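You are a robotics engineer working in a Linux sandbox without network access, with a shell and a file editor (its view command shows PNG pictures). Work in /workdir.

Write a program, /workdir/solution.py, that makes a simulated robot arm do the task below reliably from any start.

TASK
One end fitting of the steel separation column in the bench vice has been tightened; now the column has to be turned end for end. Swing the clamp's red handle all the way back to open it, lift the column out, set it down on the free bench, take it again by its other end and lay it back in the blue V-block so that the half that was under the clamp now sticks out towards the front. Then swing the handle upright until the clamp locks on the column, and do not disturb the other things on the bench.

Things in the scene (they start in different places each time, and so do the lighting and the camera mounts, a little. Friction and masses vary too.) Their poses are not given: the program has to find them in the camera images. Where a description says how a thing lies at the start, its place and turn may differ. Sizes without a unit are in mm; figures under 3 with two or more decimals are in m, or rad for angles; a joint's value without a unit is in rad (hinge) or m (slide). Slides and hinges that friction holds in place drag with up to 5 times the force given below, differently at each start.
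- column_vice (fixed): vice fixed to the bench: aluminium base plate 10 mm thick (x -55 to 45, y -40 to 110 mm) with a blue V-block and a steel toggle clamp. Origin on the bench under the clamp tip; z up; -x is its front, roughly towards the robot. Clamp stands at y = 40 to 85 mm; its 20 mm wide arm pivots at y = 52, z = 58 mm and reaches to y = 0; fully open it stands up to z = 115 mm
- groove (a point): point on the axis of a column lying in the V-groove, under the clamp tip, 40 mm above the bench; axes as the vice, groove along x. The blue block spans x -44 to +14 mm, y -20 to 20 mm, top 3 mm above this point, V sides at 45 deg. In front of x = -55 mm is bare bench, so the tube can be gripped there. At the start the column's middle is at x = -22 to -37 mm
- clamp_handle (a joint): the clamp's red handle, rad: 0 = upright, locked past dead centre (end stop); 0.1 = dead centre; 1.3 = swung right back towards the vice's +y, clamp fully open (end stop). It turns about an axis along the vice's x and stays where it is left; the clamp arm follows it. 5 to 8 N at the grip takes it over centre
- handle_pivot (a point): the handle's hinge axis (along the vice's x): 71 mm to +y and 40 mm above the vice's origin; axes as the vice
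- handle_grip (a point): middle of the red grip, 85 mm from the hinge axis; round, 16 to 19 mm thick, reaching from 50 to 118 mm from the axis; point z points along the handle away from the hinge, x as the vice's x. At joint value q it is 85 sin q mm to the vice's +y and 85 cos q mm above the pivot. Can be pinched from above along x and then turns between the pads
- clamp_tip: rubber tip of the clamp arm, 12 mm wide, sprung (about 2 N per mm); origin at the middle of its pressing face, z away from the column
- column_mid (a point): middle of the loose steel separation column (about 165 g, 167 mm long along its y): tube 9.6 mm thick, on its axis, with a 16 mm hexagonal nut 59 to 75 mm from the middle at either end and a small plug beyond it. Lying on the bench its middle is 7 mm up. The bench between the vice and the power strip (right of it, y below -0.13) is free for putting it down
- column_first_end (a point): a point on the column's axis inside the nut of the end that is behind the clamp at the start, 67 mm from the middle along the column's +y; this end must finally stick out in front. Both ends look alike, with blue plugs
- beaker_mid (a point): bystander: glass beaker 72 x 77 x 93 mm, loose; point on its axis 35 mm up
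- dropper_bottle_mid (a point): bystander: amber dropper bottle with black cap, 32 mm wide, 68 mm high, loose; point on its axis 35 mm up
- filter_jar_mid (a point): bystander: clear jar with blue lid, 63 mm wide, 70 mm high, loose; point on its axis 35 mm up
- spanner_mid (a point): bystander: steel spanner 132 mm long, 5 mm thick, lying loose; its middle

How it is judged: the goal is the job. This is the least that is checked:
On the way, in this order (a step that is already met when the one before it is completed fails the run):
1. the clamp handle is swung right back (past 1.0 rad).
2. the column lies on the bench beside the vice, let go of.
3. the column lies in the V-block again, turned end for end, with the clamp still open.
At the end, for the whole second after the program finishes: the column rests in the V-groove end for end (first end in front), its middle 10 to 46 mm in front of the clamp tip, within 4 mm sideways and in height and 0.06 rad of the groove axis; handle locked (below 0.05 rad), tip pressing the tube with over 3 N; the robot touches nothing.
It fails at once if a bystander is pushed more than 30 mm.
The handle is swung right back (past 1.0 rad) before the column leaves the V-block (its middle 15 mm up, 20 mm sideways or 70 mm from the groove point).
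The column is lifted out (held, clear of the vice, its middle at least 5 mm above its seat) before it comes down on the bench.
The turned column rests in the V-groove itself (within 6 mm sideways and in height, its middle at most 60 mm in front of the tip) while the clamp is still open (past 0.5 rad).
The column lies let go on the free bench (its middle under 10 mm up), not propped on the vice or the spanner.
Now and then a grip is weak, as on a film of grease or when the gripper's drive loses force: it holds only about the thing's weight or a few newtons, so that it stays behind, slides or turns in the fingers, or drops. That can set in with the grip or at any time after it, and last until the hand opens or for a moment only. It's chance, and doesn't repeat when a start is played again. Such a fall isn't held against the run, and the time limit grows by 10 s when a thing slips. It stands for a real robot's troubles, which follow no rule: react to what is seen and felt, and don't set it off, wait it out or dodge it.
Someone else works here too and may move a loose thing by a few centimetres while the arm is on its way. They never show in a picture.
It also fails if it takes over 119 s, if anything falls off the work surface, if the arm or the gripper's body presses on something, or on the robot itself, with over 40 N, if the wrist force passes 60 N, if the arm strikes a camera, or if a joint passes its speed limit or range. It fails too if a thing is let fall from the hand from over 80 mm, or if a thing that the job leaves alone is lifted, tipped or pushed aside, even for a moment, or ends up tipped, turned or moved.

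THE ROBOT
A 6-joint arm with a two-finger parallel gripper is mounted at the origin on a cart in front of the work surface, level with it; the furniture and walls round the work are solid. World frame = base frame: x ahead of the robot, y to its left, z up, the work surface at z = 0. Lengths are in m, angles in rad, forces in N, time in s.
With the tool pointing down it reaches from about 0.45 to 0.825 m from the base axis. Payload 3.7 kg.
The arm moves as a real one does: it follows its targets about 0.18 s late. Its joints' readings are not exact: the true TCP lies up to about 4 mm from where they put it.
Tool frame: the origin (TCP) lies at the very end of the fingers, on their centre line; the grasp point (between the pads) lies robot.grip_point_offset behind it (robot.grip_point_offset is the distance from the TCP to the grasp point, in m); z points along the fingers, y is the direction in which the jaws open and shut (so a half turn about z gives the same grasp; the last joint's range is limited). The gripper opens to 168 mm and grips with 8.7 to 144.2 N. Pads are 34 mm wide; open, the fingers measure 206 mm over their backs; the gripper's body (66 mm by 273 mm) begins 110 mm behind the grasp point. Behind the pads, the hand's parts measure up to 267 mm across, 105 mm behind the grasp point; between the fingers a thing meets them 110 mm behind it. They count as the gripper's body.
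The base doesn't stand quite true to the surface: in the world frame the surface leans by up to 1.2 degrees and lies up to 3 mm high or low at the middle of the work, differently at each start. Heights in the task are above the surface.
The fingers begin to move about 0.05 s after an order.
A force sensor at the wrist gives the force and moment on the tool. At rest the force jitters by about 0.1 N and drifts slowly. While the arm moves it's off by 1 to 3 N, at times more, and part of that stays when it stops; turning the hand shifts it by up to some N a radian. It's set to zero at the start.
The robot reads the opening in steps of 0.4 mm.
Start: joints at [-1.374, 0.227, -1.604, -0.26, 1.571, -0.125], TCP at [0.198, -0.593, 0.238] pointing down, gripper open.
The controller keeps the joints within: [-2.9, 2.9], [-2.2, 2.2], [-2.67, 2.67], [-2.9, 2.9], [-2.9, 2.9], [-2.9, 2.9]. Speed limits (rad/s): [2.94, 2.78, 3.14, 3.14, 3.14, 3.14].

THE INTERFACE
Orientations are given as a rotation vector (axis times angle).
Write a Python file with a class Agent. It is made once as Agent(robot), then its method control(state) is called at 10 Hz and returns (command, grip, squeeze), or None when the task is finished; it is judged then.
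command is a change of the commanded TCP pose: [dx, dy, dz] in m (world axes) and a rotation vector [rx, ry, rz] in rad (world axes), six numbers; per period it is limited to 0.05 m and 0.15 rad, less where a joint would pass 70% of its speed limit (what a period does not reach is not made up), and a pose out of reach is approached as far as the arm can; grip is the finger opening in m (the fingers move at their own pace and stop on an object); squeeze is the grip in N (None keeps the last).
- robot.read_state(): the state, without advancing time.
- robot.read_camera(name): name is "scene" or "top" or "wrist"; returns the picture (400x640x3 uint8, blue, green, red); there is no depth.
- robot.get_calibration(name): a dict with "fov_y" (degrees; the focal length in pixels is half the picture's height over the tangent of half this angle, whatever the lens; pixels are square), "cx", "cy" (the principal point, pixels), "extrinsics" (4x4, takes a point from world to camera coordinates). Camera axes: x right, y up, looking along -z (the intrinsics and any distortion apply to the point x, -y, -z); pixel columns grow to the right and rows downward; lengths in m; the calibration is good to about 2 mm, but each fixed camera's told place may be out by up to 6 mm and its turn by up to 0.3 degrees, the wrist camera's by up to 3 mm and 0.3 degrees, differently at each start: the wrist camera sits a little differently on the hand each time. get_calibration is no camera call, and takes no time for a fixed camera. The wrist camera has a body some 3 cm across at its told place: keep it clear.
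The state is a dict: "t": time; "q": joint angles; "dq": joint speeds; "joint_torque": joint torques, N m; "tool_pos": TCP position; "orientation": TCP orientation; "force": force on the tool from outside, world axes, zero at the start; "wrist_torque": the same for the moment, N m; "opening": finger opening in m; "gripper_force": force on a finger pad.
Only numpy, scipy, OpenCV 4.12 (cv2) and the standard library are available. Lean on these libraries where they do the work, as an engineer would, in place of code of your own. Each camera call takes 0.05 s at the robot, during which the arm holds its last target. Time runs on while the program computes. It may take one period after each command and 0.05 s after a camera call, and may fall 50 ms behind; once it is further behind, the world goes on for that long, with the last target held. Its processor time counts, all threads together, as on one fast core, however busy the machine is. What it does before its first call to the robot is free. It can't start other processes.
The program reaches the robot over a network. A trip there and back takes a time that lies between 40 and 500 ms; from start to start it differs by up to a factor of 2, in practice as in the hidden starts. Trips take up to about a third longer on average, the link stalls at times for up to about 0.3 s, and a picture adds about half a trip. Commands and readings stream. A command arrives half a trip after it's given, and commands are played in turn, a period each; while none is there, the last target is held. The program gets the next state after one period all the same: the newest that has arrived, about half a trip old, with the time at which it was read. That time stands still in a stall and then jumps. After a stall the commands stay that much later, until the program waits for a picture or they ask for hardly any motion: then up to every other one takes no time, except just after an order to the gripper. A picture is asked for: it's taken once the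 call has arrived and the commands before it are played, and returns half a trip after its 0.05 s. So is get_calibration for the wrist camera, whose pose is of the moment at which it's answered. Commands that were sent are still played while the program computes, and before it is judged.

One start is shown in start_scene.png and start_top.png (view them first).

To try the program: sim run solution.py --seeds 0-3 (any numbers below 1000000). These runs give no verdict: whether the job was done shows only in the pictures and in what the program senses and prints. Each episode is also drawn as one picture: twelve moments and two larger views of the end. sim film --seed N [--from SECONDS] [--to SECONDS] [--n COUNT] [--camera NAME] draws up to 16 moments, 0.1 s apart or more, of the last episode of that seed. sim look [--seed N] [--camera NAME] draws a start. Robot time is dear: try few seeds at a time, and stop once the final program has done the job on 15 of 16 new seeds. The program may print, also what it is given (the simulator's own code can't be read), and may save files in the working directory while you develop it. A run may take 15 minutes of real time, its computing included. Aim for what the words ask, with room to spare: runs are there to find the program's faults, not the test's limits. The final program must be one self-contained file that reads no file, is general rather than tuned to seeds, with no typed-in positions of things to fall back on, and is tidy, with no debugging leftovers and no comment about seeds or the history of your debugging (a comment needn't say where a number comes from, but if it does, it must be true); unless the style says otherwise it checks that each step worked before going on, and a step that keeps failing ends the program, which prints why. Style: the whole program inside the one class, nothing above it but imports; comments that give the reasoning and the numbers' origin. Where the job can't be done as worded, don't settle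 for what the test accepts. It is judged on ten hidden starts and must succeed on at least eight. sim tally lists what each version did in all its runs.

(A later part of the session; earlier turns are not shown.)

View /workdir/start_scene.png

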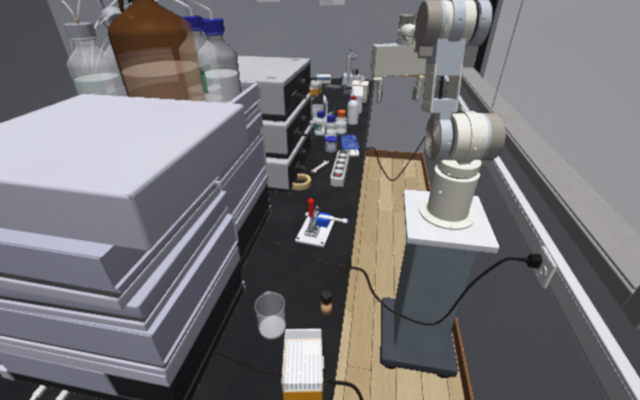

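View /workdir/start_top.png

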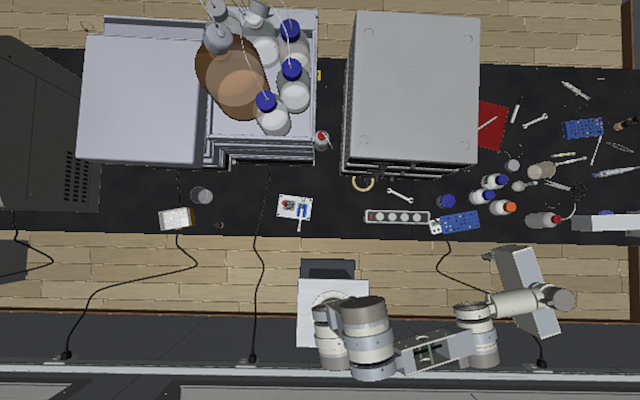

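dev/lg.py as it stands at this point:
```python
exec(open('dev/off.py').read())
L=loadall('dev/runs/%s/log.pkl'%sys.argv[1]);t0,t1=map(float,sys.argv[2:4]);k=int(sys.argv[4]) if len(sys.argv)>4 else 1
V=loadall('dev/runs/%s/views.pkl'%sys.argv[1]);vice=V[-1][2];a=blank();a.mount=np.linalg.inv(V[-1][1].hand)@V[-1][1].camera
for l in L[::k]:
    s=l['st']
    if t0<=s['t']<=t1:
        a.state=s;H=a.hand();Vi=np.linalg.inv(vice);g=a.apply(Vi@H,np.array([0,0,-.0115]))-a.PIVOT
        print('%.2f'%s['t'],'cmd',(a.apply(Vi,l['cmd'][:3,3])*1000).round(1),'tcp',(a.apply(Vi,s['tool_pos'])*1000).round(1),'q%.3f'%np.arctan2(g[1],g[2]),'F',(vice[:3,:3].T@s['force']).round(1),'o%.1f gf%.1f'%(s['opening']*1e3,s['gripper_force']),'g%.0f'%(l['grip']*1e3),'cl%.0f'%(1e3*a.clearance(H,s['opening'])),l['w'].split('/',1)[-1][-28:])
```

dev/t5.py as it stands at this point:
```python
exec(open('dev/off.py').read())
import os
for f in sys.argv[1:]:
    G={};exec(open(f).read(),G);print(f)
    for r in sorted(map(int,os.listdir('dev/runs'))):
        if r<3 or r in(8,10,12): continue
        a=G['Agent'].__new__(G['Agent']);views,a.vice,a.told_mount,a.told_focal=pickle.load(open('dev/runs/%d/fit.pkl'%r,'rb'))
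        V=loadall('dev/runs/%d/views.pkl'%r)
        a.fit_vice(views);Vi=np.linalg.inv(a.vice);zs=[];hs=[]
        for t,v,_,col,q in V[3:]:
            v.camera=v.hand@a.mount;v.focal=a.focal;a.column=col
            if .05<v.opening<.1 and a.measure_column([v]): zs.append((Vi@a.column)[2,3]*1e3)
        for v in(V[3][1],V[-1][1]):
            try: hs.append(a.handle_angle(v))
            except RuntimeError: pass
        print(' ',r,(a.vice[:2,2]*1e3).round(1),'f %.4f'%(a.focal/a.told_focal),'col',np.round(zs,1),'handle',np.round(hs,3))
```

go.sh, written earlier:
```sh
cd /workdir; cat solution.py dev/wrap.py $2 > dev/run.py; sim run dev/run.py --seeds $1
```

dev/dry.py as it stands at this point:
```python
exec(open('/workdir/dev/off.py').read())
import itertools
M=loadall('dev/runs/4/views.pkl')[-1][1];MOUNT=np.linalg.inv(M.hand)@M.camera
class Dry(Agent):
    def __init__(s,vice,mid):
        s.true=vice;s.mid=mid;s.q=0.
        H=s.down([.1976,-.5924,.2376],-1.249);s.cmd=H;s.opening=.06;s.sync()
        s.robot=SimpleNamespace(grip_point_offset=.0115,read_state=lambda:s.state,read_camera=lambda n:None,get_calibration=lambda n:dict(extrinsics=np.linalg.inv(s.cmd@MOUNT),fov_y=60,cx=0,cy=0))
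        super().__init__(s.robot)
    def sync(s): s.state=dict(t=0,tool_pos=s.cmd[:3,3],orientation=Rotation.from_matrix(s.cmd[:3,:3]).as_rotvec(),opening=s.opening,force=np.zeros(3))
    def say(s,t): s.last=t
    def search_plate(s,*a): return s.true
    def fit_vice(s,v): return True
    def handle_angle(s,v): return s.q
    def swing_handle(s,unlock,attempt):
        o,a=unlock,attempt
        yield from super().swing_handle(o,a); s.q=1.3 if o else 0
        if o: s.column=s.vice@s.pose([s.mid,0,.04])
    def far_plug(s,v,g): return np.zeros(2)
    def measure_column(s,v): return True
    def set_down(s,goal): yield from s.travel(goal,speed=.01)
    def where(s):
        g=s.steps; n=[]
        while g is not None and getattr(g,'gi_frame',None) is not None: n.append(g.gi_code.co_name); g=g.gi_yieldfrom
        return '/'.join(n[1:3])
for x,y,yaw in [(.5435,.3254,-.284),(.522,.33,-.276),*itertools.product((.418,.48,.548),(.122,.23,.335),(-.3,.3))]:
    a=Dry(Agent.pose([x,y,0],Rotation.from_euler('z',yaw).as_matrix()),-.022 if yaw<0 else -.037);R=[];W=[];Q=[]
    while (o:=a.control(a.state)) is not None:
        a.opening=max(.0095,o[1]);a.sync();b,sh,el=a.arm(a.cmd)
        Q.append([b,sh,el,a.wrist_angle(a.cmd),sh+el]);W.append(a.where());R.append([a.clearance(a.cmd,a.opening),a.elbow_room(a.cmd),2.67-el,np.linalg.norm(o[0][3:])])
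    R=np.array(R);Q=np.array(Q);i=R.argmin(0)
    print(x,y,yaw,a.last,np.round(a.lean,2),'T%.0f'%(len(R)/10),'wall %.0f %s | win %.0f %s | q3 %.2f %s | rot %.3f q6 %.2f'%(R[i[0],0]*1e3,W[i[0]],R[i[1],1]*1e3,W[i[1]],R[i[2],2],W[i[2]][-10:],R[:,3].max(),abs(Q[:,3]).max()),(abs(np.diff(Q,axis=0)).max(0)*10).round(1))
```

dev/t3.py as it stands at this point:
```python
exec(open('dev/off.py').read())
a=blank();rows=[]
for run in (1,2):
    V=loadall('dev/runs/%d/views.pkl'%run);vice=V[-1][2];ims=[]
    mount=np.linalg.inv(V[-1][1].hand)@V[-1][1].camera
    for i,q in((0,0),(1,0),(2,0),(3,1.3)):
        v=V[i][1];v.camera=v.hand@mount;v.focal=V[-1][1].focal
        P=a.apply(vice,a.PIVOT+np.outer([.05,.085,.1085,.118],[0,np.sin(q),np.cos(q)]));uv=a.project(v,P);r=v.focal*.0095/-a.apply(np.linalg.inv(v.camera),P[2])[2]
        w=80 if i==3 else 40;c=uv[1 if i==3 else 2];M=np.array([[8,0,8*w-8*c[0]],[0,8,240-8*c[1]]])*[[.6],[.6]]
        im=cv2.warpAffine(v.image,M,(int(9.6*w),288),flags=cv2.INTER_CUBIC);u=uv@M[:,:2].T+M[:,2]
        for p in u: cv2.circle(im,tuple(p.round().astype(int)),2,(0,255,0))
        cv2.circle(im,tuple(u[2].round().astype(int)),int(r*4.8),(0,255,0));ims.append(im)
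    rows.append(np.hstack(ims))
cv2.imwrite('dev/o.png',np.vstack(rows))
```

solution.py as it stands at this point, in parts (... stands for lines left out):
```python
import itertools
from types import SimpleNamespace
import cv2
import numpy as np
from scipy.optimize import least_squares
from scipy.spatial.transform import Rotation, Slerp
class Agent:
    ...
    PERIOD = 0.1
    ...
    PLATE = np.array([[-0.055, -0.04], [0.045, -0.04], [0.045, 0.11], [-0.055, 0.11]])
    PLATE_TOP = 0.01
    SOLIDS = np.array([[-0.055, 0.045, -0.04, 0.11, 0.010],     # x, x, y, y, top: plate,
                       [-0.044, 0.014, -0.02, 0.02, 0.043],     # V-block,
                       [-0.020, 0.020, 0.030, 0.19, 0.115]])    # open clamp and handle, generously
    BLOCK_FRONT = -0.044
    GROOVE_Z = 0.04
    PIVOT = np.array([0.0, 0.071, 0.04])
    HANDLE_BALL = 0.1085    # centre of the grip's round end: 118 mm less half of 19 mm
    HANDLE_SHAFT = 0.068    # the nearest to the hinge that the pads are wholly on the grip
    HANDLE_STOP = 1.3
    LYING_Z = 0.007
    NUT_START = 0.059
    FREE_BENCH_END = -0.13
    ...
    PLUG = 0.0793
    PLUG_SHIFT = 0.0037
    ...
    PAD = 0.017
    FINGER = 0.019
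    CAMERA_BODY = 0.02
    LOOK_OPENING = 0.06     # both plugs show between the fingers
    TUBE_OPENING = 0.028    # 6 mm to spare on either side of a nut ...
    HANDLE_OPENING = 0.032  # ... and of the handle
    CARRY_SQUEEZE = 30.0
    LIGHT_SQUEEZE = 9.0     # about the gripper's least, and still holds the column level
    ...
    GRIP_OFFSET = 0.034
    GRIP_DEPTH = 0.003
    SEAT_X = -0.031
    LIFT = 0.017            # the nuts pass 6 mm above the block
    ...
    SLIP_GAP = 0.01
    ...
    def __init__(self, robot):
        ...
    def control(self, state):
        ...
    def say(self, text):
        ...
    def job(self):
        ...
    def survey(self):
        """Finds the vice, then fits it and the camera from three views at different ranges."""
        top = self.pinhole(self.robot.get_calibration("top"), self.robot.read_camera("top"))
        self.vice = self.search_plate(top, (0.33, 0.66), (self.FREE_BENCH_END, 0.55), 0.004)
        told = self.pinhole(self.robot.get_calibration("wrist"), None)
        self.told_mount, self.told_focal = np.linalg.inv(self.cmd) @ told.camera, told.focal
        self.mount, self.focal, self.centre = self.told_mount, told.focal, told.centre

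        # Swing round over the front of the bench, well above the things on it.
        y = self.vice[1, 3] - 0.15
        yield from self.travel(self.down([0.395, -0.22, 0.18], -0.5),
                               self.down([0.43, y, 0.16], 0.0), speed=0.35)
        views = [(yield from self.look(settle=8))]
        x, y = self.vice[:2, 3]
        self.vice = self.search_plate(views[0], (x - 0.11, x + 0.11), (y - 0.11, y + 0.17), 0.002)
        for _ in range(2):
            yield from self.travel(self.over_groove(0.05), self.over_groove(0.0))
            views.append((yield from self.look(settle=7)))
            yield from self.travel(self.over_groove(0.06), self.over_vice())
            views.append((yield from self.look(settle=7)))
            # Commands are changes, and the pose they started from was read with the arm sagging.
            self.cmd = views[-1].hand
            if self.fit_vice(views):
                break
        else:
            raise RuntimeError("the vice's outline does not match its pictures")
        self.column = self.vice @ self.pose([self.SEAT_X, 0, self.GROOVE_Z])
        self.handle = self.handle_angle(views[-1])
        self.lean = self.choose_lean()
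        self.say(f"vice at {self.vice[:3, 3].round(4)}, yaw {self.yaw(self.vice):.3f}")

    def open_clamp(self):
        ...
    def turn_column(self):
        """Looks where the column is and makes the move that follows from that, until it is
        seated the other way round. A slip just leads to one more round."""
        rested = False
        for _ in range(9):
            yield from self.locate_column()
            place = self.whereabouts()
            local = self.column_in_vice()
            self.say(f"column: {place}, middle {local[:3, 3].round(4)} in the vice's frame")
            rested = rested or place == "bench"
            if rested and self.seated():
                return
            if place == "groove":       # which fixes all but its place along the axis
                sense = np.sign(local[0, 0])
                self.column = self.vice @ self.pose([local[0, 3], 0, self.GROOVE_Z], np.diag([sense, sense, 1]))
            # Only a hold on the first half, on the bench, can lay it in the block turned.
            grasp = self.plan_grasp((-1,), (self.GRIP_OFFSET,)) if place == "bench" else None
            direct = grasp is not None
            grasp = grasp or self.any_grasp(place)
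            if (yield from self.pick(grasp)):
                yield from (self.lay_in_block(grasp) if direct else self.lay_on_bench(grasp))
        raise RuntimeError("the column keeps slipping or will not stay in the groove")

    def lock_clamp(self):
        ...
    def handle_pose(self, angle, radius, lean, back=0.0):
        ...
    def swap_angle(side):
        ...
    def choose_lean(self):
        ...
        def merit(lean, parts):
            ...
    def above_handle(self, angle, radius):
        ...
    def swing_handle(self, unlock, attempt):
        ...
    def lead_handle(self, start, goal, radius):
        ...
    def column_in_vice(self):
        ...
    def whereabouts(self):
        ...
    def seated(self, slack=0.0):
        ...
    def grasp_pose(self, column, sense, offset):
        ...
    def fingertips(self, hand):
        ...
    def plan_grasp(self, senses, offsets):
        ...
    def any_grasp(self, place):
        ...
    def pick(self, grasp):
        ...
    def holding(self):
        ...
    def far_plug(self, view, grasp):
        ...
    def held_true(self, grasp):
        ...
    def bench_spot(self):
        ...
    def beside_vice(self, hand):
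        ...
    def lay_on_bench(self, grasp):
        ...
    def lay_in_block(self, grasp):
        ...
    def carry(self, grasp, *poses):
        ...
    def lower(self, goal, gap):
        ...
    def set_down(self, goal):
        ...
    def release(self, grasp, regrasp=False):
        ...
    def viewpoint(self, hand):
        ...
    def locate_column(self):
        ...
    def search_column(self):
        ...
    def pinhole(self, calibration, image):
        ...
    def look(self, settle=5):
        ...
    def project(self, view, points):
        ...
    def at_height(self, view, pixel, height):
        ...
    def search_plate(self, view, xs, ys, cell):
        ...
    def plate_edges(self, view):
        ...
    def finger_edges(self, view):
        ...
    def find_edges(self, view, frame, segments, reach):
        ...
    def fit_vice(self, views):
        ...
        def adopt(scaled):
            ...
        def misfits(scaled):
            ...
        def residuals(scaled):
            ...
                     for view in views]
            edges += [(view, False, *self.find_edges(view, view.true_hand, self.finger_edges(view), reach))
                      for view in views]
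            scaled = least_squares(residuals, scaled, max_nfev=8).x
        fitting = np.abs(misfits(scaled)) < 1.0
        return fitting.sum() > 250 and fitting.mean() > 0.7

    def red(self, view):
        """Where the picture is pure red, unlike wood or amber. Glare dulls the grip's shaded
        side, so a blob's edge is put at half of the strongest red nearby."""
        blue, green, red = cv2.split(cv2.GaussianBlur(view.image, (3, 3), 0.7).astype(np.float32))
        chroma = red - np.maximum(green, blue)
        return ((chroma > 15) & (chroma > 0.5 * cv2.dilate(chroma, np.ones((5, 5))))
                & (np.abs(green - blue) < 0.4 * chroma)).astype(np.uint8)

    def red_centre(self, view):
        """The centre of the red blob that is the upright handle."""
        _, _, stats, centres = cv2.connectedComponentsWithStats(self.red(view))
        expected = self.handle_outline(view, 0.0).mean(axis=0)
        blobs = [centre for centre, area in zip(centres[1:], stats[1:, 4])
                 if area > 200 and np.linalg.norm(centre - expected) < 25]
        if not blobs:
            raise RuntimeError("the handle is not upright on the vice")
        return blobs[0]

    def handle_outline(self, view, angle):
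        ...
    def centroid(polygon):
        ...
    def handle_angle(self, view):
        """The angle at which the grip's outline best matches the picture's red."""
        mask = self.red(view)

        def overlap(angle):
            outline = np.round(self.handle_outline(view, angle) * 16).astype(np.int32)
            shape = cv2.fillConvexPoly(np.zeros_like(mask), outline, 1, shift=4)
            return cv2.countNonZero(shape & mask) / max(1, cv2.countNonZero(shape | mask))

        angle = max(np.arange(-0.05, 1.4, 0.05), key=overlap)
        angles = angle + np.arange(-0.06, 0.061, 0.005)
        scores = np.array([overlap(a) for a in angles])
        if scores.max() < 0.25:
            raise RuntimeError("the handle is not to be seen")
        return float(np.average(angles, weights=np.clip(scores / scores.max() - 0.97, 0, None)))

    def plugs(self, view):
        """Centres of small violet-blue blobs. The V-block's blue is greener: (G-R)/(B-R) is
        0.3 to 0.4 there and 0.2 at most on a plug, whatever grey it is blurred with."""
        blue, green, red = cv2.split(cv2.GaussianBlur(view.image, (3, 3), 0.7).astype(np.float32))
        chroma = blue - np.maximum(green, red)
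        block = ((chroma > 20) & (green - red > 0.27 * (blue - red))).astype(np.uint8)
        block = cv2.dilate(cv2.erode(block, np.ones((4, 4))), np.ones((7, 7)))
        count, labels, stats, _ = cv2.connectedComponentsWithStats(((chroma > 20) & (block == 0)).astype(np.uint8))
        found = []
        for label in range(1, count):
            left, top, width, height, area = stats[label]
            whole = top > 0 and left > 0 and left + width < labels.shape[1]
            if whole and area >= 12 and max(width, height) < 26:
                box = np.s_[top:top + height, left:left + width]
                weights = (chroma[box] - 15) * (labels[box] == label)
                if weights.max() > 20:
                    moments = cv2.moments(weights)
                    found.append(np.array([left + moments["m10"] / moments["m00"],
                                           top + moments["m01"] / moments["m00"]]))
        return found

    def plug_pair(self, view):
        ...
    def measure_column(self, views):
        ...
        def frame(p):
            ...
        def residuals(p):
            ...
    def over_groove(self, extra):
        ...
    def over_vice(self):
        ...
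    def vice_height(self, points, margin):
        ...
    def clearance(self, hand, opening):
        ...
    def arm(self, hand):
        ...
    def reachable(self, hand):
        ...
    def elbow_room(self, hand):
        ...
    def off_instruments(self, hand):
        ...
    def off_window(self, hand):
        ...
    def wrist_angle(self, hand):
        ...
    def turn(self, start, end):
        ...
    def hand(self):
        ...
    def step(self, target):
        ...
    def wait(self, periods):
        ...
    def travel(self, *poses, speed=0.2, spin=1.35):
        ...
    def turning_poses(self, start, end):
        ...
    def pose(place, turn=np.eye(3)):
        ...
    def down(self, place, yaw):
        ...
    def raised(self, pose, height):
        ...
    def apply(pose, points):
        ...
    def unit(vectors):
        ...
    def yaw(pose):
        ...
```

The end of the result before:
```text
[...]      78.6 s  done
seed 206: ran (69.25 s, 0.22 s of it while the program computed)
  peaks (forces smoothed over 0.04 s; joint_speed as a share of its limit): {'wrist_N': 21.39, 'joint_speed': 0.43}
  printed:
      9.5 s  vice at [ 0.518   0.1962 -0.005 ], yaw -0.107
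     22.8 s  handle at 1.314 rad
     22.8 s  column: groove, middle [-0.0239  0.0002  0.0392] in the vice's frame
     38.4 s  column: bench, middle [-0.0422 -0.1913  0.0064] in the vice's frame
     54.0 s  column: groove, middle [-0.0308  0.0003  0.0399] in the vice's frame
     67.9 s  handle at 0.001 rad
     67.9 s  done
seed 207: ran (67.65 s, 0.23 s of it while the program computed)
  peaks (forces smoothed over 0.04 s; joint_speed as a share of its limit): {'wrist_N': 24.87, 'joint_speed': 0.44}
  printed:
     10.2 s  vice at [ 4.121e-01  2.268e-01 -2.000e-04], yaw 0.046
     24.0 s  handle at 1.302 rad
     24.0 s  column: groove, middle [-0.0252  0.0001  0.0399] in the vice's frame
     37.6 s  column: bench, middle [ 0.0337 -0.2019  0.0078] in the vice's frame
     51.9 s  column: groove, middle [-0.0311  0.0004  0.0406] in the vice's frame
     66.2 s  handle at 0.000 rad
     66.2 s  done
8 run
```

```bash
cd /workdir; sim film --seed 201 --from 14.5 --to 20 --n 12 --camera wrist; cp $(ls -t pics/part*201* | head -1) dev/o2.png; cat > dev/stop.py <<'E'

Logged=Agent
class Agent(Logged):
    def control(s,st): return None if st['t']>30 else super().control(st)
E
bash dev/go.sh 201 dev/stop.py; python3 dev/lg.py 18 14 20 2 | cut -c1-140; python3 dev/lg.py 18 25.5 28 2 | cut -c1-140
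```

View /workdir/dev/o2.png

```text
picture: /workdir/pics/part_2_201.png
seed 201: ran (31.56 s, 0.23 s of it while the program computed)
  peaks (forces smoothed over 0.04 s; joint_speed as a share of its limit): {'wrist_N': 21.23, 'joint_speed': 0.41}
  printed:
    /workdir/dev/runs/18
    fit True [ 0.6  0.5 -3.3] 1.0106 [-0.004 -0.01 ]
    lean [0. 0. 0.] handle 0.0
      9.2 s  vice at [ 0.5052  0.1597 -0.0045], yaw 0.056
     22.9 s  handle at 0.795 rad
     27.4 s  the handle has slipped out or jams
seed 201 drawn, picture: /workdir/pics/film_30_201.png
1 run
14.07 cmd [  0.  155.9  95.9] tcp [  0.7 146.6 105.7] q0.775 F [ 1.4 -1.5  6.4] o17.2 gf14.0 g0 cl22 swing_handle/lead_handle
14.25 cmd [  0.  155.9  95.9] tcp [  0.7 151.4 100.6] q0.840 F [ 2.8 -1.7  5.8] o17.2 gf14.0 g0 cl22 wing_handle/lead_handle/wait
14.47 cmd [  0.  155.9  95.9] tcp [  0.7 154.2  97.3] q0.881 F [ 3.3 -1.5  5.5] o17.2 gf14.0 g0 cl22 wing_handle/lead_handle/wait
14.68 cmd [  0.  155.9  95.9] tcp [  0.7 154.9  96.5] q0.890 F [ 3.3 -2.   4.8] o17.2 gf14.0 g32 cl22 wing_handle/lead_handle/wait
14.88 cmd [  0.  152.4  93.1] tcp [  0.3 155.4  96.1] q0.896 F [-0.5 -0.3  0.5] o20.6 gf0.0 g32 cl23 swing_handle/travel
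15.07 cmd [  0.  142.7  85.5] tcp [ -0.3 156.   95.6] q0.903 F [-0.1 -0.6  0.4] o31.8 gf0.0 g32 cl23 swing_handle/travel
15.28 cmd [  0.  132.1  77.1] tcp [ -0.1 154.7  94.6] q0.903 F [ 0.6 -0.3  0.8] o32.2 gf0.0 g32 cl23 swing_handle/travel
15.47 cmd [  0.  125.   71.5] tcp [ -0.1 146.2  87.9] q0.902 F [-0.1 -1.   0.5] o32.2 gf0.0 g32 cl22 swing_handle/travel
15.67 cmd [ -0.  124.2  70.8] tcp [ -0.  135.9  80. ] q0.901 F [0.7 0.1 0.7] o32.2 gf0.0 g32 cl22 wing_handle/lead_handle/wait
15.78 cmd [ -0.  124.2  70.8] tcp [ -0.1 130.7  75.8] q0.901 F [ 0.2 -0.6 -0.1] o32.2 gf0.0 g0 cl21 wing_handle/lead_handle/wait
16.07 cmd [ -0.  124.2  70.8] tcp [ -0.  124.7  71.1] q0.901 F [-0.2 -0.3  0.3] o32.2 gf0.0 g0 cl21 wing_handle/lead_handle/wait
16.27 cmd [  0.  125.7  68.7] tcp [  0.  124.6  71.1] q0.900 F [-0.1 -0.5  0.3] o21.3 gf0.0 g0 cl21 swing_handle/lead_handle
16.47 cmd [  0.  128.9  64. ] tcp [  0.6 124.4  71.4] q0.895 F [ 6.7  3.  -2.3] o17.6 gf14.0 g0 cl21 swing_handle/lead_handle
16.68 cmd [  0.  132.1  58.1] tcp [  0.8 124.7  70.8] q0.905 F [-2.6  1.2 11.5] o17.6 gf14.0 g0 cl20 swing_handle/lead_handle
16.86 cmd [  0.  134.8  51.8] tcp [  0.8 126.6  68.1] q0.953 F [-2.3  0.4 11.6] o17.6 gf14.0 g0 cl21 swing_handle/lead_handle
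17.07 cmd [  0.  136.4  46.9] tcp [  0.8 130.2  62.3] q1.053 F [-0.4  0.3 11. ] o17.6 gf14.0 g0 cl21 swing_handle/lead_handle
17.26 cmd [ -0.  137.   44.4] tcp [  0.8 132.8  56.7] q1.144 F [-0.1  0.1 10.4] o17.6 gf14.0 g0 cl21 swing_handle/lead_handle
17.46 cmd [  0.  137.1  43.8] tcp [  0.8 135.   50.7] q1.238 F [0.7 0.3 8.9] o17.6 gf14.0 g0 cl21 wing_handle/lead_handle/wait
17.66 cmd [  0.  137.1  43.8] tcp [  1. 136.  47.] q1.294 F [-6.7 -4.3 20.3] o17.6 gf14.0 g0 cl21 wing_handle/lead_handle/wait
17.88 cmd [  0.  137.1  43.8] tcp [  1.  136.5  45.2] q1.322 F [-6.8 -3.9 20.2] o17.6 gf14.0 g32 cl21 wing_handle/lead_handle/wait
18.07 cmd [  0.  137.2  45.3] tcp [  1.  136.6  45. ] q1.325 F [-7.3 -4.1 20. ] o17.6 gf14.0 g32 cl21 swing_handle/travel
18.27 cmd [  0.  137.3  57.8] tcp [  0.7 136.5  44.3] q1.335 F [ 0.5 -0.9  1.5] o26.9 gf0.0 g32 cl21 swing_handle/travel
18.47 cmd [  0.  137.5  82.8] tcp [ -0.3 136.5  43.4] q1.347 F [-0.1 -0.8  0.3] o31.8 gf0.0 g32 cl22 swing_handle/travel
18.66 cmd [  0.1 137.9 118.7] tcp [ -1.4 136.5  48.1] q1.281 F [ 0.4 -1.2 -1.1] o32.2 gf0.0 g32 cl22 swing_handle/travel
18.85 cmd [  0.3 138.2 154.7] tcp [ -0.2 137.2  66.1] q1.056 F [-0.8 -0.7 -0.5] o32.2 gf0.0 g32 cl22 swing_handle/travel
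19.07 cmd [  0.4 138.5 179.6] tcp [  0.3 137.7  99.6] q0.755 F [ 1.  -0.4 -0.6] o32.2 gf0.0 g32 cl21 swing_handle/travel
19.27 cmd [  0.4 138.6 192.1] tcp [  1.1 138.4 136.7] q0.558 F [-0.4 -1.2  0. ] o32.2 gf0.0 g32 cl21 swing_handle/travel
19.46 cmd [ -0.5 138.  193.6] tcp [  1.4 138.8 166. ] q0.458 F [ 0.4 -0.9  1.3] o32.2 gf0.0 g60 cl21 travel
19.66 cmd [ -7.3 133.  193.2] tcp [  1.3 138.9 186.1] q0.407 F [-0.7 -1.1  1.1] o32.2 gf0.0 g60 cl21 travel
19.88 cmd [-18.2 123.  192.2] tcp [  0.2 138.6 192.5] q0.391 F [0.2 0.1 0.2] o42.6 gf0.0 g60 cl22 travel
25.66 cmd [ -8.8 141.6 181.1] tcp [-39.3 108.2 189.8] q0.227 F [-0.1 -1.2 -0.2] o32.2 gf0.0 g32 cl65 swing_handle/travel
25.86 cmd [ -1.6 147.6 158.2] tcp [-24.8 124.4 190.6] q0.319 F [-0.5 -0.8  0.7] o32.2 gf0.0 g32 cl44 swing_handle/travel
26.06 cmd [  0.  148.6 129.8] tcp [-12.7 137.5 184.1] q0.405 F [-0.4  0.4  2. ] o32.2 gf0.0 g32 cl33 swing_handle/travel
26.24 cmd [  0.  148.4 110.8] tcp [ -4.2 145.2 168.2] q0.489 F [-0.5  0.8  0.7] o32.2 gf0.0 g32 cl28 swing_handle/travel
26.43 cmd [  0.  148.3 104.5] tcp [ -0.  148.2 142.8] q0.595 F [ 1.5 -1.1  1.6] o32.2 gf0.0 g32 cl23 swing_handle/travel
26.65 cmd [  0.  148.3 104.5] tcp [  0.1 148.3 117.3] q0.716 F [-0.1 -0.5 -0.6] o32.2 gf0.0 g32 cl22 wing_handle/lead_handle/wait
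26.86 cmd [  0.  148.3 104.5] tcp [ -0.  148.2 106.5] q0.781 F [ 0.3 -1.  -0.3] o32.2 gf0.0 g0 cl22 wing_handle/lead_handle/wait
27.02 cmd [  0.  149.4 103.3] tcp [  0.4 148.5 105.7] q0.788 F [ 0.6 -0.5  0.5] o31.4 gf0.0 g0 cl22 swing_handle/lead_handle
27.25 cmd [  0.  151.1 101.6] tcp [  0.3 148.5 105.2] q0.791 F [ 0.2 -0.9  0.7] o3.0 gf0.0 g32 cl22 wing_handle/lead_handle/wait
27.45 cmd [  0.  151.1 103.1] tcp [  0.1 148.9 104.2] q0.800 F [ 0.2 -0.9  0.5] o0.4 gf0.0 g32 cl22 swing_handle/travel
27.62 cmd [  0.  151.2 115.4] tcp [ -0.8 150.4 101.2] q0.830 F [-0.3 -0.2 -0.3] o12.3 gf0.0 g32 cl23 swing_handle/travel
27.85 cmd [  0.  151.5 139.9] tcp [ -0.3 151.  101.6] q0.831 F [ 0.4 -0.8  0.1] o31.8 gf0.0 g32 cl23 swing_handle/travel
```

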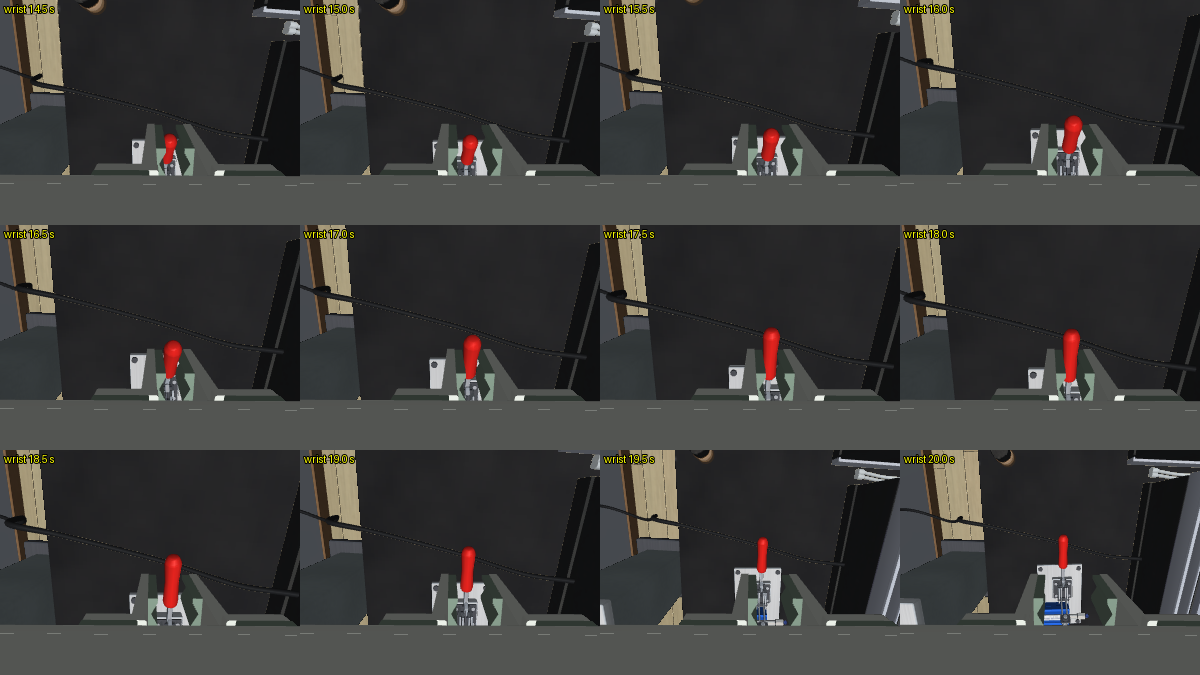

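```bash
cd /workdir; cat > dev/t7.py <<'E'
exec(open('/workdir/dev/off.py').read())
a=blank();ims=[]
for r in (18,14,16,11,15,13):
    t,v,a.vice,*_=loadall('dev/runs/%d/views.pkl'%r)[3];m=a.red(v);S=[]
    for q in np.arange(.6,1.45,.05):
        sh=cv2.fillConvexPoly(np.zeros_like(m),np.round(a.handle_outline(v,q)*16).astype(np.int32),1,shift=4);S.append((sh&m).sum()/(sh|m).sum())
    print(r,np.round(S,2),m.sum())
    if r in(18,14):
        im=v.image.copy();im[m>0]=(im[m>0]*.5+[0,127,0]).astype(np.uint8);im=cv2.resize(im,None,fx=2.2,fy=2.2)
        for q,c in((.78,(255,255,0)),(1.3,(0,255,255))): cv2.polylines(im,[((a.handle_outline(v,q)+.5)*2.2).astype(np.int32)],True,c)
        ims.append(im[:520])
cv2.imwrite('dev/o.png',np.vstack(ims))
E
python3 dev/t7.py
```

View /workdir/dev/o.png

```text
18 [0.32 0.33 0.33 0.34 0.34 0.33 0.33 0.32 0.31 0.3  0.29 0.28 0.27 0.26 0.26 0.25 0.23] 11785
14 [0.37 0.4  0.43 0.46 0.5  0.53 0.57 0.61 0.65 0.69 0.74 0.78 0.82 0.85 0.89 0.87 0.81] 3002
16 [0.33 0.37 0.4  0.43 0.47 0.5  0.54 0.58 0.63 0.68 0.73 0.78 0.82 0.86 0.88 0.87 0.79] 3062
11 [0.36 0.39 0.42 0.45 0.48 0.52 0.55 0.59 0.63 0.68 0.73 0.77 0.82 0.86 0.89 0.88 0.81] 3039
15 [0.35 0.37 0.39 0.41 0.43 0.45 0.47 0.48 0.5  0.51 0.53 0.54 0.56 0.58 0.59 0.6  0.59] 4582
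13 [0.35 0.38 0.42 0.45 0.49 0.52 0.56 0.6  0.65 0.7  0.74 0.79 0.83 0.86 0.89 0.85 0.77] 3134
```

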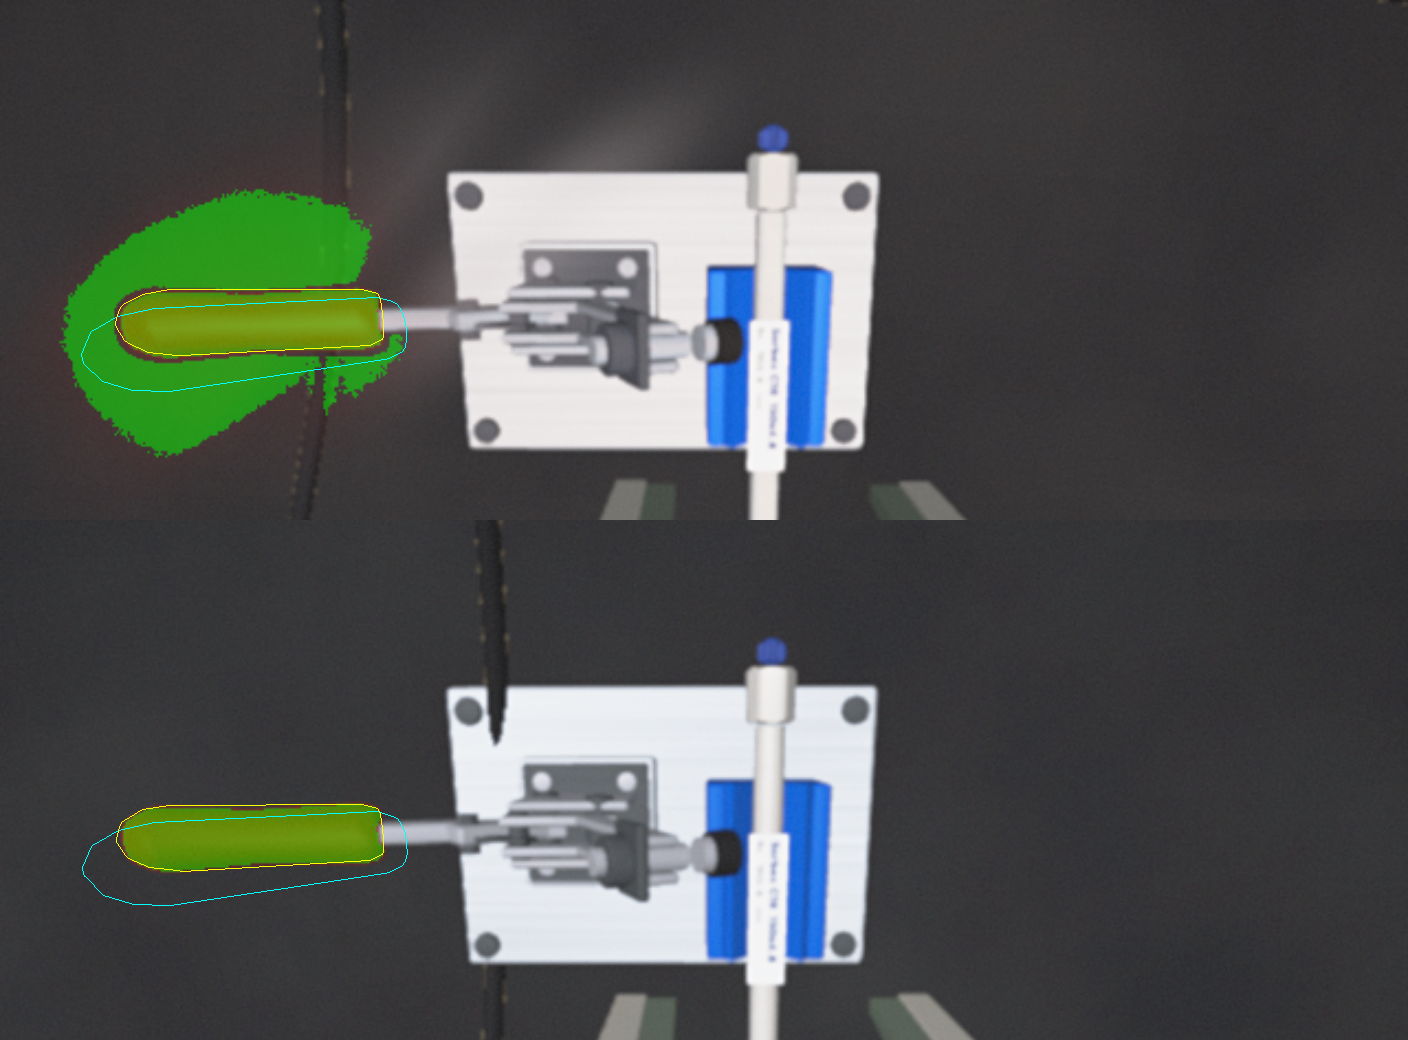

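```bash
cd /workdir; cp solution.py dev/old.py; python3 - <<'E'
exec(open('dev/ed.py').read());e=Ed()
e.between("    def red(self","    def red_centre",'''    def red(self, view):
        """Where the picture is pure red, unlike wood or amber. Glare dulls the grip's shaded
        side, so a blob's edge is put at half of the strongest red nearby. A smear on the lens
        spreads a faint halo, so what is wider than the grip is taken off, and only blobs with
        some strong red in them count."""
        blue, green, red = cv2.split(cv2.GaussianBlur(view.image, (3, 3), 0.7).astype(np.float32))
        chroma = np.maximum(red - np.maximum(green, blue), 0)
        pure = np.abs(green - blue) < 0.4 * chroma
        chroma = cv2.morphologyEx(chroma, cv2.MORPH_TOPHAT, np.ones((61, 61)))
        mask = pure & (chroma > 22) & (chroma > 0.5 * cv2.dilate(chroma, np.ones((5, 5))))
        _, labels = cv2.connectedComponents(mask.astype(np.uint8), connectivity=4)
        return np.isin(labels, np.unique(labels[mask & (chroma > 70)])).astype(np.uint8)

''')
e.r("""        block = ((chroma > 20) & (green""","""        block = ((chroma > 35) & (green""")
e.r("""        count, labels, stats, _ = cv2.connectedComponentsWithStats(((chroma > 20) & (block == 0)).astype(np.uint8))
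""","""        # Take off what is wider than a plug: the light's tint, and halos from smears on the lens.
        chroma = cv2.morphologyEx(np.maximum(chroma, 0), cv2.MORPH_TOPHAT, np.ones((25, 25)))
        mask = ((chroma > 20) & (block == 0)).astype(np.uint8)
        count, labels, stats, _ = cv2.connectedComponentsWithStats(mask)
""")
e.r("        if scores.max() < 0.25:","        if scores.max() < 0.35:")
e.save()
E
cat > dev/t8.py <<'E'
exec(open('/workdir/dev/off.py').read())
import os,copy
def mk(f):
    G={};exec(open(f).read(),G);return G['Agent'].__new__(G['Agent'])
A={'old':mk('dev/old.py'),'new':mk('solution.py')};rng=np.random.default_rng(0)
def smear(im,k):
    lin=(im/255.)**2.2;b=cv2.GaussianBlur(lin,(0,0),sigmaX=rng.uniform(10,30),sigmaY=rng.uniform(10,30))
    return (((1-k)*lin+k*b)**(1/2.2)*255).astype(np.uint8)
R={n:[] for n in A};tm=0
for r in sorted(map(int,os.listdir('dev/runs'))):
    if r<3 or r in(8,10): continue
    V=loadall('dev/runs/%d/views.pkl'%r);L=loadall('dev/runs/%d/log.pkl'%r)
    for i,(t,v,vice,col,q) in enumerate(V[3:]):
        w=[l for l in L if l['st']['t']<t-.3][-1]['w'];vs=[v]
        for k in(.1,.25): u=copy.copy(v);u.image=smear(v.image,k);vs.append(u)
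        for n,a in A.items():
            a.vice=vice;o=[]
            for u in vs:
                a.column=col;h=z=x=p=np.nan
                if w.startswith(('open','lock')):
                    try:h=a.handle_angle(u)
                    except RuntimeError: h=9
                if .05<v.opening<.1:
                    if a.measure_column([u]): x,z=a.column_in_vice()[[0,2],3]*1e3
                    else: z=999
                if v.opening<.012:
                    P=[p for p in a.plugs(u) if abs(p[0]-355)<15 and p[1]<90];p=P[0][0] if P else 999
                o.append([h,z,x,p])
            R[n].append((r,t,np.array(o)))
for (r,t,o),(_,_,n) in zip(R['old'],R['new']):
    if np.nanmax(np.r_[0,(abs(o[0]-n[0])/[.015,.5,.5,.3])])>1 or np.nanmax(np.r_[0,(abs(n[1:]-n[0])/[.025,1.5,1,.6]).ravel()])>1: print(r,round(t,1),'old',o[0].round(2),'new',n.round(2).tolist())
for n in A:
    D=np.array([abs(o[1:]-o[0]) for _,_,o in R[n]]);print(n,len(D),'smear change p95',np.nanpercentile(D,95,axis=0).round(2).tolist())
print('z new-old',np.nanmedian([n[0,1]-o[0,1] for (r,t,o),(_,_,n) in zip(R['old'],R['new'])]))
t=time.time();a.red(v);a.plugs(v);print(time.time()-t)
E
python3 dev/t8.py; python3 dev/t5.py solution.py
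```

```text
15 64.1 old [  1.35  41.57 -30.95    nan] new [[1.37, 41.57, -30.95, nan], [1.37, 41.59, -30.93, nan], [1.37, 41.69, -30.88, nan]]
18 22.9 old [  0.79  39.62 -27.11    nan] new [[1.31, 39.62, -27.11, nan], [1.31, 39.65, -27.09, nan], [1.3, 39.64, -27.06, nan]]
old 163 smear change p95 [[0.17, 0.11, 0.04, 0.03], [0.56, 0.18, 0.08, 0.05]]
new 163 smear change p95 [[0.0, 0.09, 0.04, 0.04], [0.01, 0.2, 0.1, 0.06]]
z new-old 0.0
0.006629228591918945
solution.py
  3 [  2.7 -11.1] f 1.0130 col [40.4  7.6 41.2 40.2] handle [ 1.298 -0.002]
  4 [20.8  3. ] f 1.0114 col [40.1  7.1 40.8 39.2] handle [1.29  0.002]
  5 [-15.   -4.3] f 1.0133 col [40.3  7.5 40.9 39.6] handle [1.285 0.02 ]
  6 [12.3 -7.5] f 1.0113 col [39.7  6.4 40.1 39.3] handle [ 1.308 -0.001]
  7 [ 5.1 12.5] f 1.0108 col [39.6  6.9 40.3 39.1] handle [1.306 0.001]
  9 [23.   5.8] f 1.0131 col [39.9  7.5  7.4 40.6] handle [1.289 1.289]
  11 [-6.5 -0.3] f 1.0115 col [40.1  6.5 40.4 39.9 39.3] handle [ 1.316 -0.   ]
  13 [0.7 7. ] f 1.0130 col [39.8  7.4  7.4  6.8  7.9  7.   7.2 40.6 40. ] handle [ 1.291 -0.001]
  14 [ 5.3 -9.1] f 1.0112 col [39.7  6.7 39.7 39.4] handle [1.31 0.  ]
  15 [-1.4 -0.2] f 1.0128 col [39.7  7.4  7.3 40.1 39.2] handle [ 1.318 -0.001]
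  16 [16.1  4.1] f 1.0121 col [38.9  6.3 39.5 38.6] handle [ 1.31  -0.001]
  17 [-15.3   7.6] f 1.0118 col [40.1  7.5] handle [1.299]
  18 [ -3.7 -10.1] f 1.0106 col [39.6] handle [1.309 1.309]
```

```bash
cd /workdir; python3 - <<'E'
exec(open('dev/ed.py').read());e=Ed()
e.r("vice at {self.vice[:3, 3].round(4)}, yaw","vice at {self.vice[:3, 3].round(3).tolist()}, yaw")
e.r("{local[:3, 3].round(4)}","{local[:3, 3].round(4).tolist()}")
e.save()
E
sim run solution.py --seeds 300-307 | grep -v "drawn\|printed"
```

```text
seed 300: ran (70.75 s, 0.21 s of it while the program computed)
  peaks (forces smoothed over 0.04 s; joint_speed as a share of its limit): {'wrist_N': 21.04, 'joint_speed': 0.49}
     10.1 s  vice at [0.504, 0.213, -0.003], yaw -0.149
     24.0 s  handle at 1.309 rad
     24.0 s  column: groove, middle [-0.026, 0.0001, 0.0395] in the vice's frame
     40.2 s  column: bench, middle [-0.0188, -0.2, 0.0063] in the vice's frame
     55.0 s  column: groove, middle [-0.0314, 0.0003, 0.0401] in the vice's frame
     69.3 s  handle at -0.001 rad
     69.3 s  done
seed 301: ran (68.13 s, 0.18 s of it while the program computed)
  peaks (forces smoothed over 0.04 s; joint_speed as a share of its limit): {'wrist_N': 22.92, 'joint_speed': 0.44}
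      9.2 s  vice at [0.484, 0.197, -0.006], yaw 0.257
     22.9 s  handle at 1.293 rad
     22.9 s  column: groove, middle [-0.0242, -0.0001, 0.0396] in the vice's frame
     36.9 s  column: bench, middle [-0.0763, -0.1768, 0.0065] in the vice's frame
     52.6 s  column: groove, middle [-0.0308, -0.0001, 0.0403] in the vice's frame
     66.7 s  handle at -0.000 rad
     66.7 s  done
seed 302: ran (73.94 s, 0.18 s of it while the program computed)
  peaks (forces smoothed over 0.04 s; joint_speed as a share of its limit): {'wrist_N': 25.88, 'joint_speed': 0.47}
     10.6 s  vice at [0.479, 0.297, -0.003], yaw 0.036
     24.5 s  handle at 1.307 rad
     24.5 s  column: groove, middle [-0.0343, 0.0001, 0.0393] in the vice's frame
     41.4 s  column: bench, middle [-0.0322, -0.2456, 0.0066] in the vice's frame
     58.0 s  column: groove, middle [-0.031, 0.0003, 0.0401] in the vice's frame
     72.5 s  handle at -0.000 rad
     72.5 s  done
seed 303: ran (81.56 s, 0.19 s of it while the program computed)
  peaks (forces smoothed over 0.04 s; joint_speed as a share of its limit): {'wrist_N': 24.37, 'joint_speed': 0.44}
     10.7 s  vice at [0.404, 0.211, -0.005], yaw -0.134
     24.5 s  handle at 1.310 rad
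     24.5 s  column: groove, middle [-0.0251, -0.0001, 0.0387] in the vice's frame
     40.8 s  column: bench, middle [0.0768, -0.1851, 0.0073] in the vice's frame
     45.1 s  the column did not come along
     49.1 s  column: bench, middle [0.0768, -0.1851, 0.0074] in the vice's frame
     65.7 s  column: groove, middle [-0.0307, 0.0003, 0.0398] in the vice's frame
     80.1 s  handle at 0.000 rad
     80.1 s  done
seed 304: ran (71.51 s, 0.22 s of it while the program computed)
  peaks (forces smoothed over 0.04 s; joint_speed as a share of its limit): {'wrist_N': 25.55, 'joint_speed': 0.44}
     10.1 s  vice at [0.477, 0.24, -0.001], yaw 0.076
     23.8 s  handle at 1.315 rad
     23.8 s  column: groove, middle [-0.0342, 0.0001, 0.0397] in the vice's frame
     40.0 s  column: bench, middle [-0.0369, -0.2052, 0.0065] in the vice's frame
     55.9 s  column: groove, middle [-0.0307, 0.0003, 0.0404] in the vice's frame
     70.1 s  handle at 0.000 rad
     70.1 s  done
seed 305: ran (69.7 s, 0.22 s of it while the program computed)
  peaks (forces smoothed over 0.04 s; joint_speed as a share of its limit): {'wrist_N': 26.1, 'joint_speed': 0.47}
      9.8 s  vice at [0.468, 0.293, -0.001], yaw 0.030
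     23.6 s  handle at 1.309 rad
     23.6 s  column: groove, middle [-0.0359, 0.0001, 0.0394] in the vice's frame
     38.5 s  column: bench, middle [-0.0206, -0.2424, 0.0069] in the vice's frame
     54.0 s  column: groove, middle [-0.0309, 0.0002, 0.0403] in the vice's frame
     68.3 s  handle at -0.000 rad
     68.3 s  done
seed 306: ran (77.87 s, 0.21 s of it while the program computed)
  peaks (forces smoothed over 0.04 s; joint_speed as a share of its limit): {'wrist_N': 21.47, 'joint_speed': 0.44}
      9.6 s  vice at [0.46, 0.165, 0.001], yaw 0.217
     23.2 s  handle at 1.302 rad
     23.2 s  column: groove, middle [-0.0229, 0.0001, 0.0396] in the vice's frame
     39.2 s  column: bench, middle [-0.0416, -0.168, 0.007] in the vice's frame
     43.3 s  the column did not come along
     47.0 s  column: bench, middle [-0.0421, -0.1675, 0.007] in the vice's frame
     62.3 s  column: groove, middle [-0.0309, 0.0001, 0.0402] in the vice's frame
     76.5 s  handle at -0.002 rad
     76.5 s  done
seed 307: ran (76.51 s, 0.23 s of it while the program computed)
  peaks (forces smoothed over 0.04 s; joint_speed as a share of its limit): {'wrist_N': 26.45, 'joint_speed': 0.44}
      9.7 s  vice at [0.435, 0.26, -0.001], yaw 0.244
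     23.4 s  handle at 1.299 rad
     23.4 s  column: groove, middle [-0.0337, 0.0001, 0.0398] in the vice's frame
     27.4 s  the column did not come along
     29.3 s  column: groove, middle [-0.0335, 0.0002, 0.0403] in the vice's frame
     45.7 s  column: bench, middle [-0.0343, -0.2195, 0.0073] in the vice's frame
     61.0 s  column: groove, middle [-0.0309, 0.0003, 0.0405] in the vice's frame
     75.1 s  handle at -0.001 rad
     75.1 s  done
8 run
```

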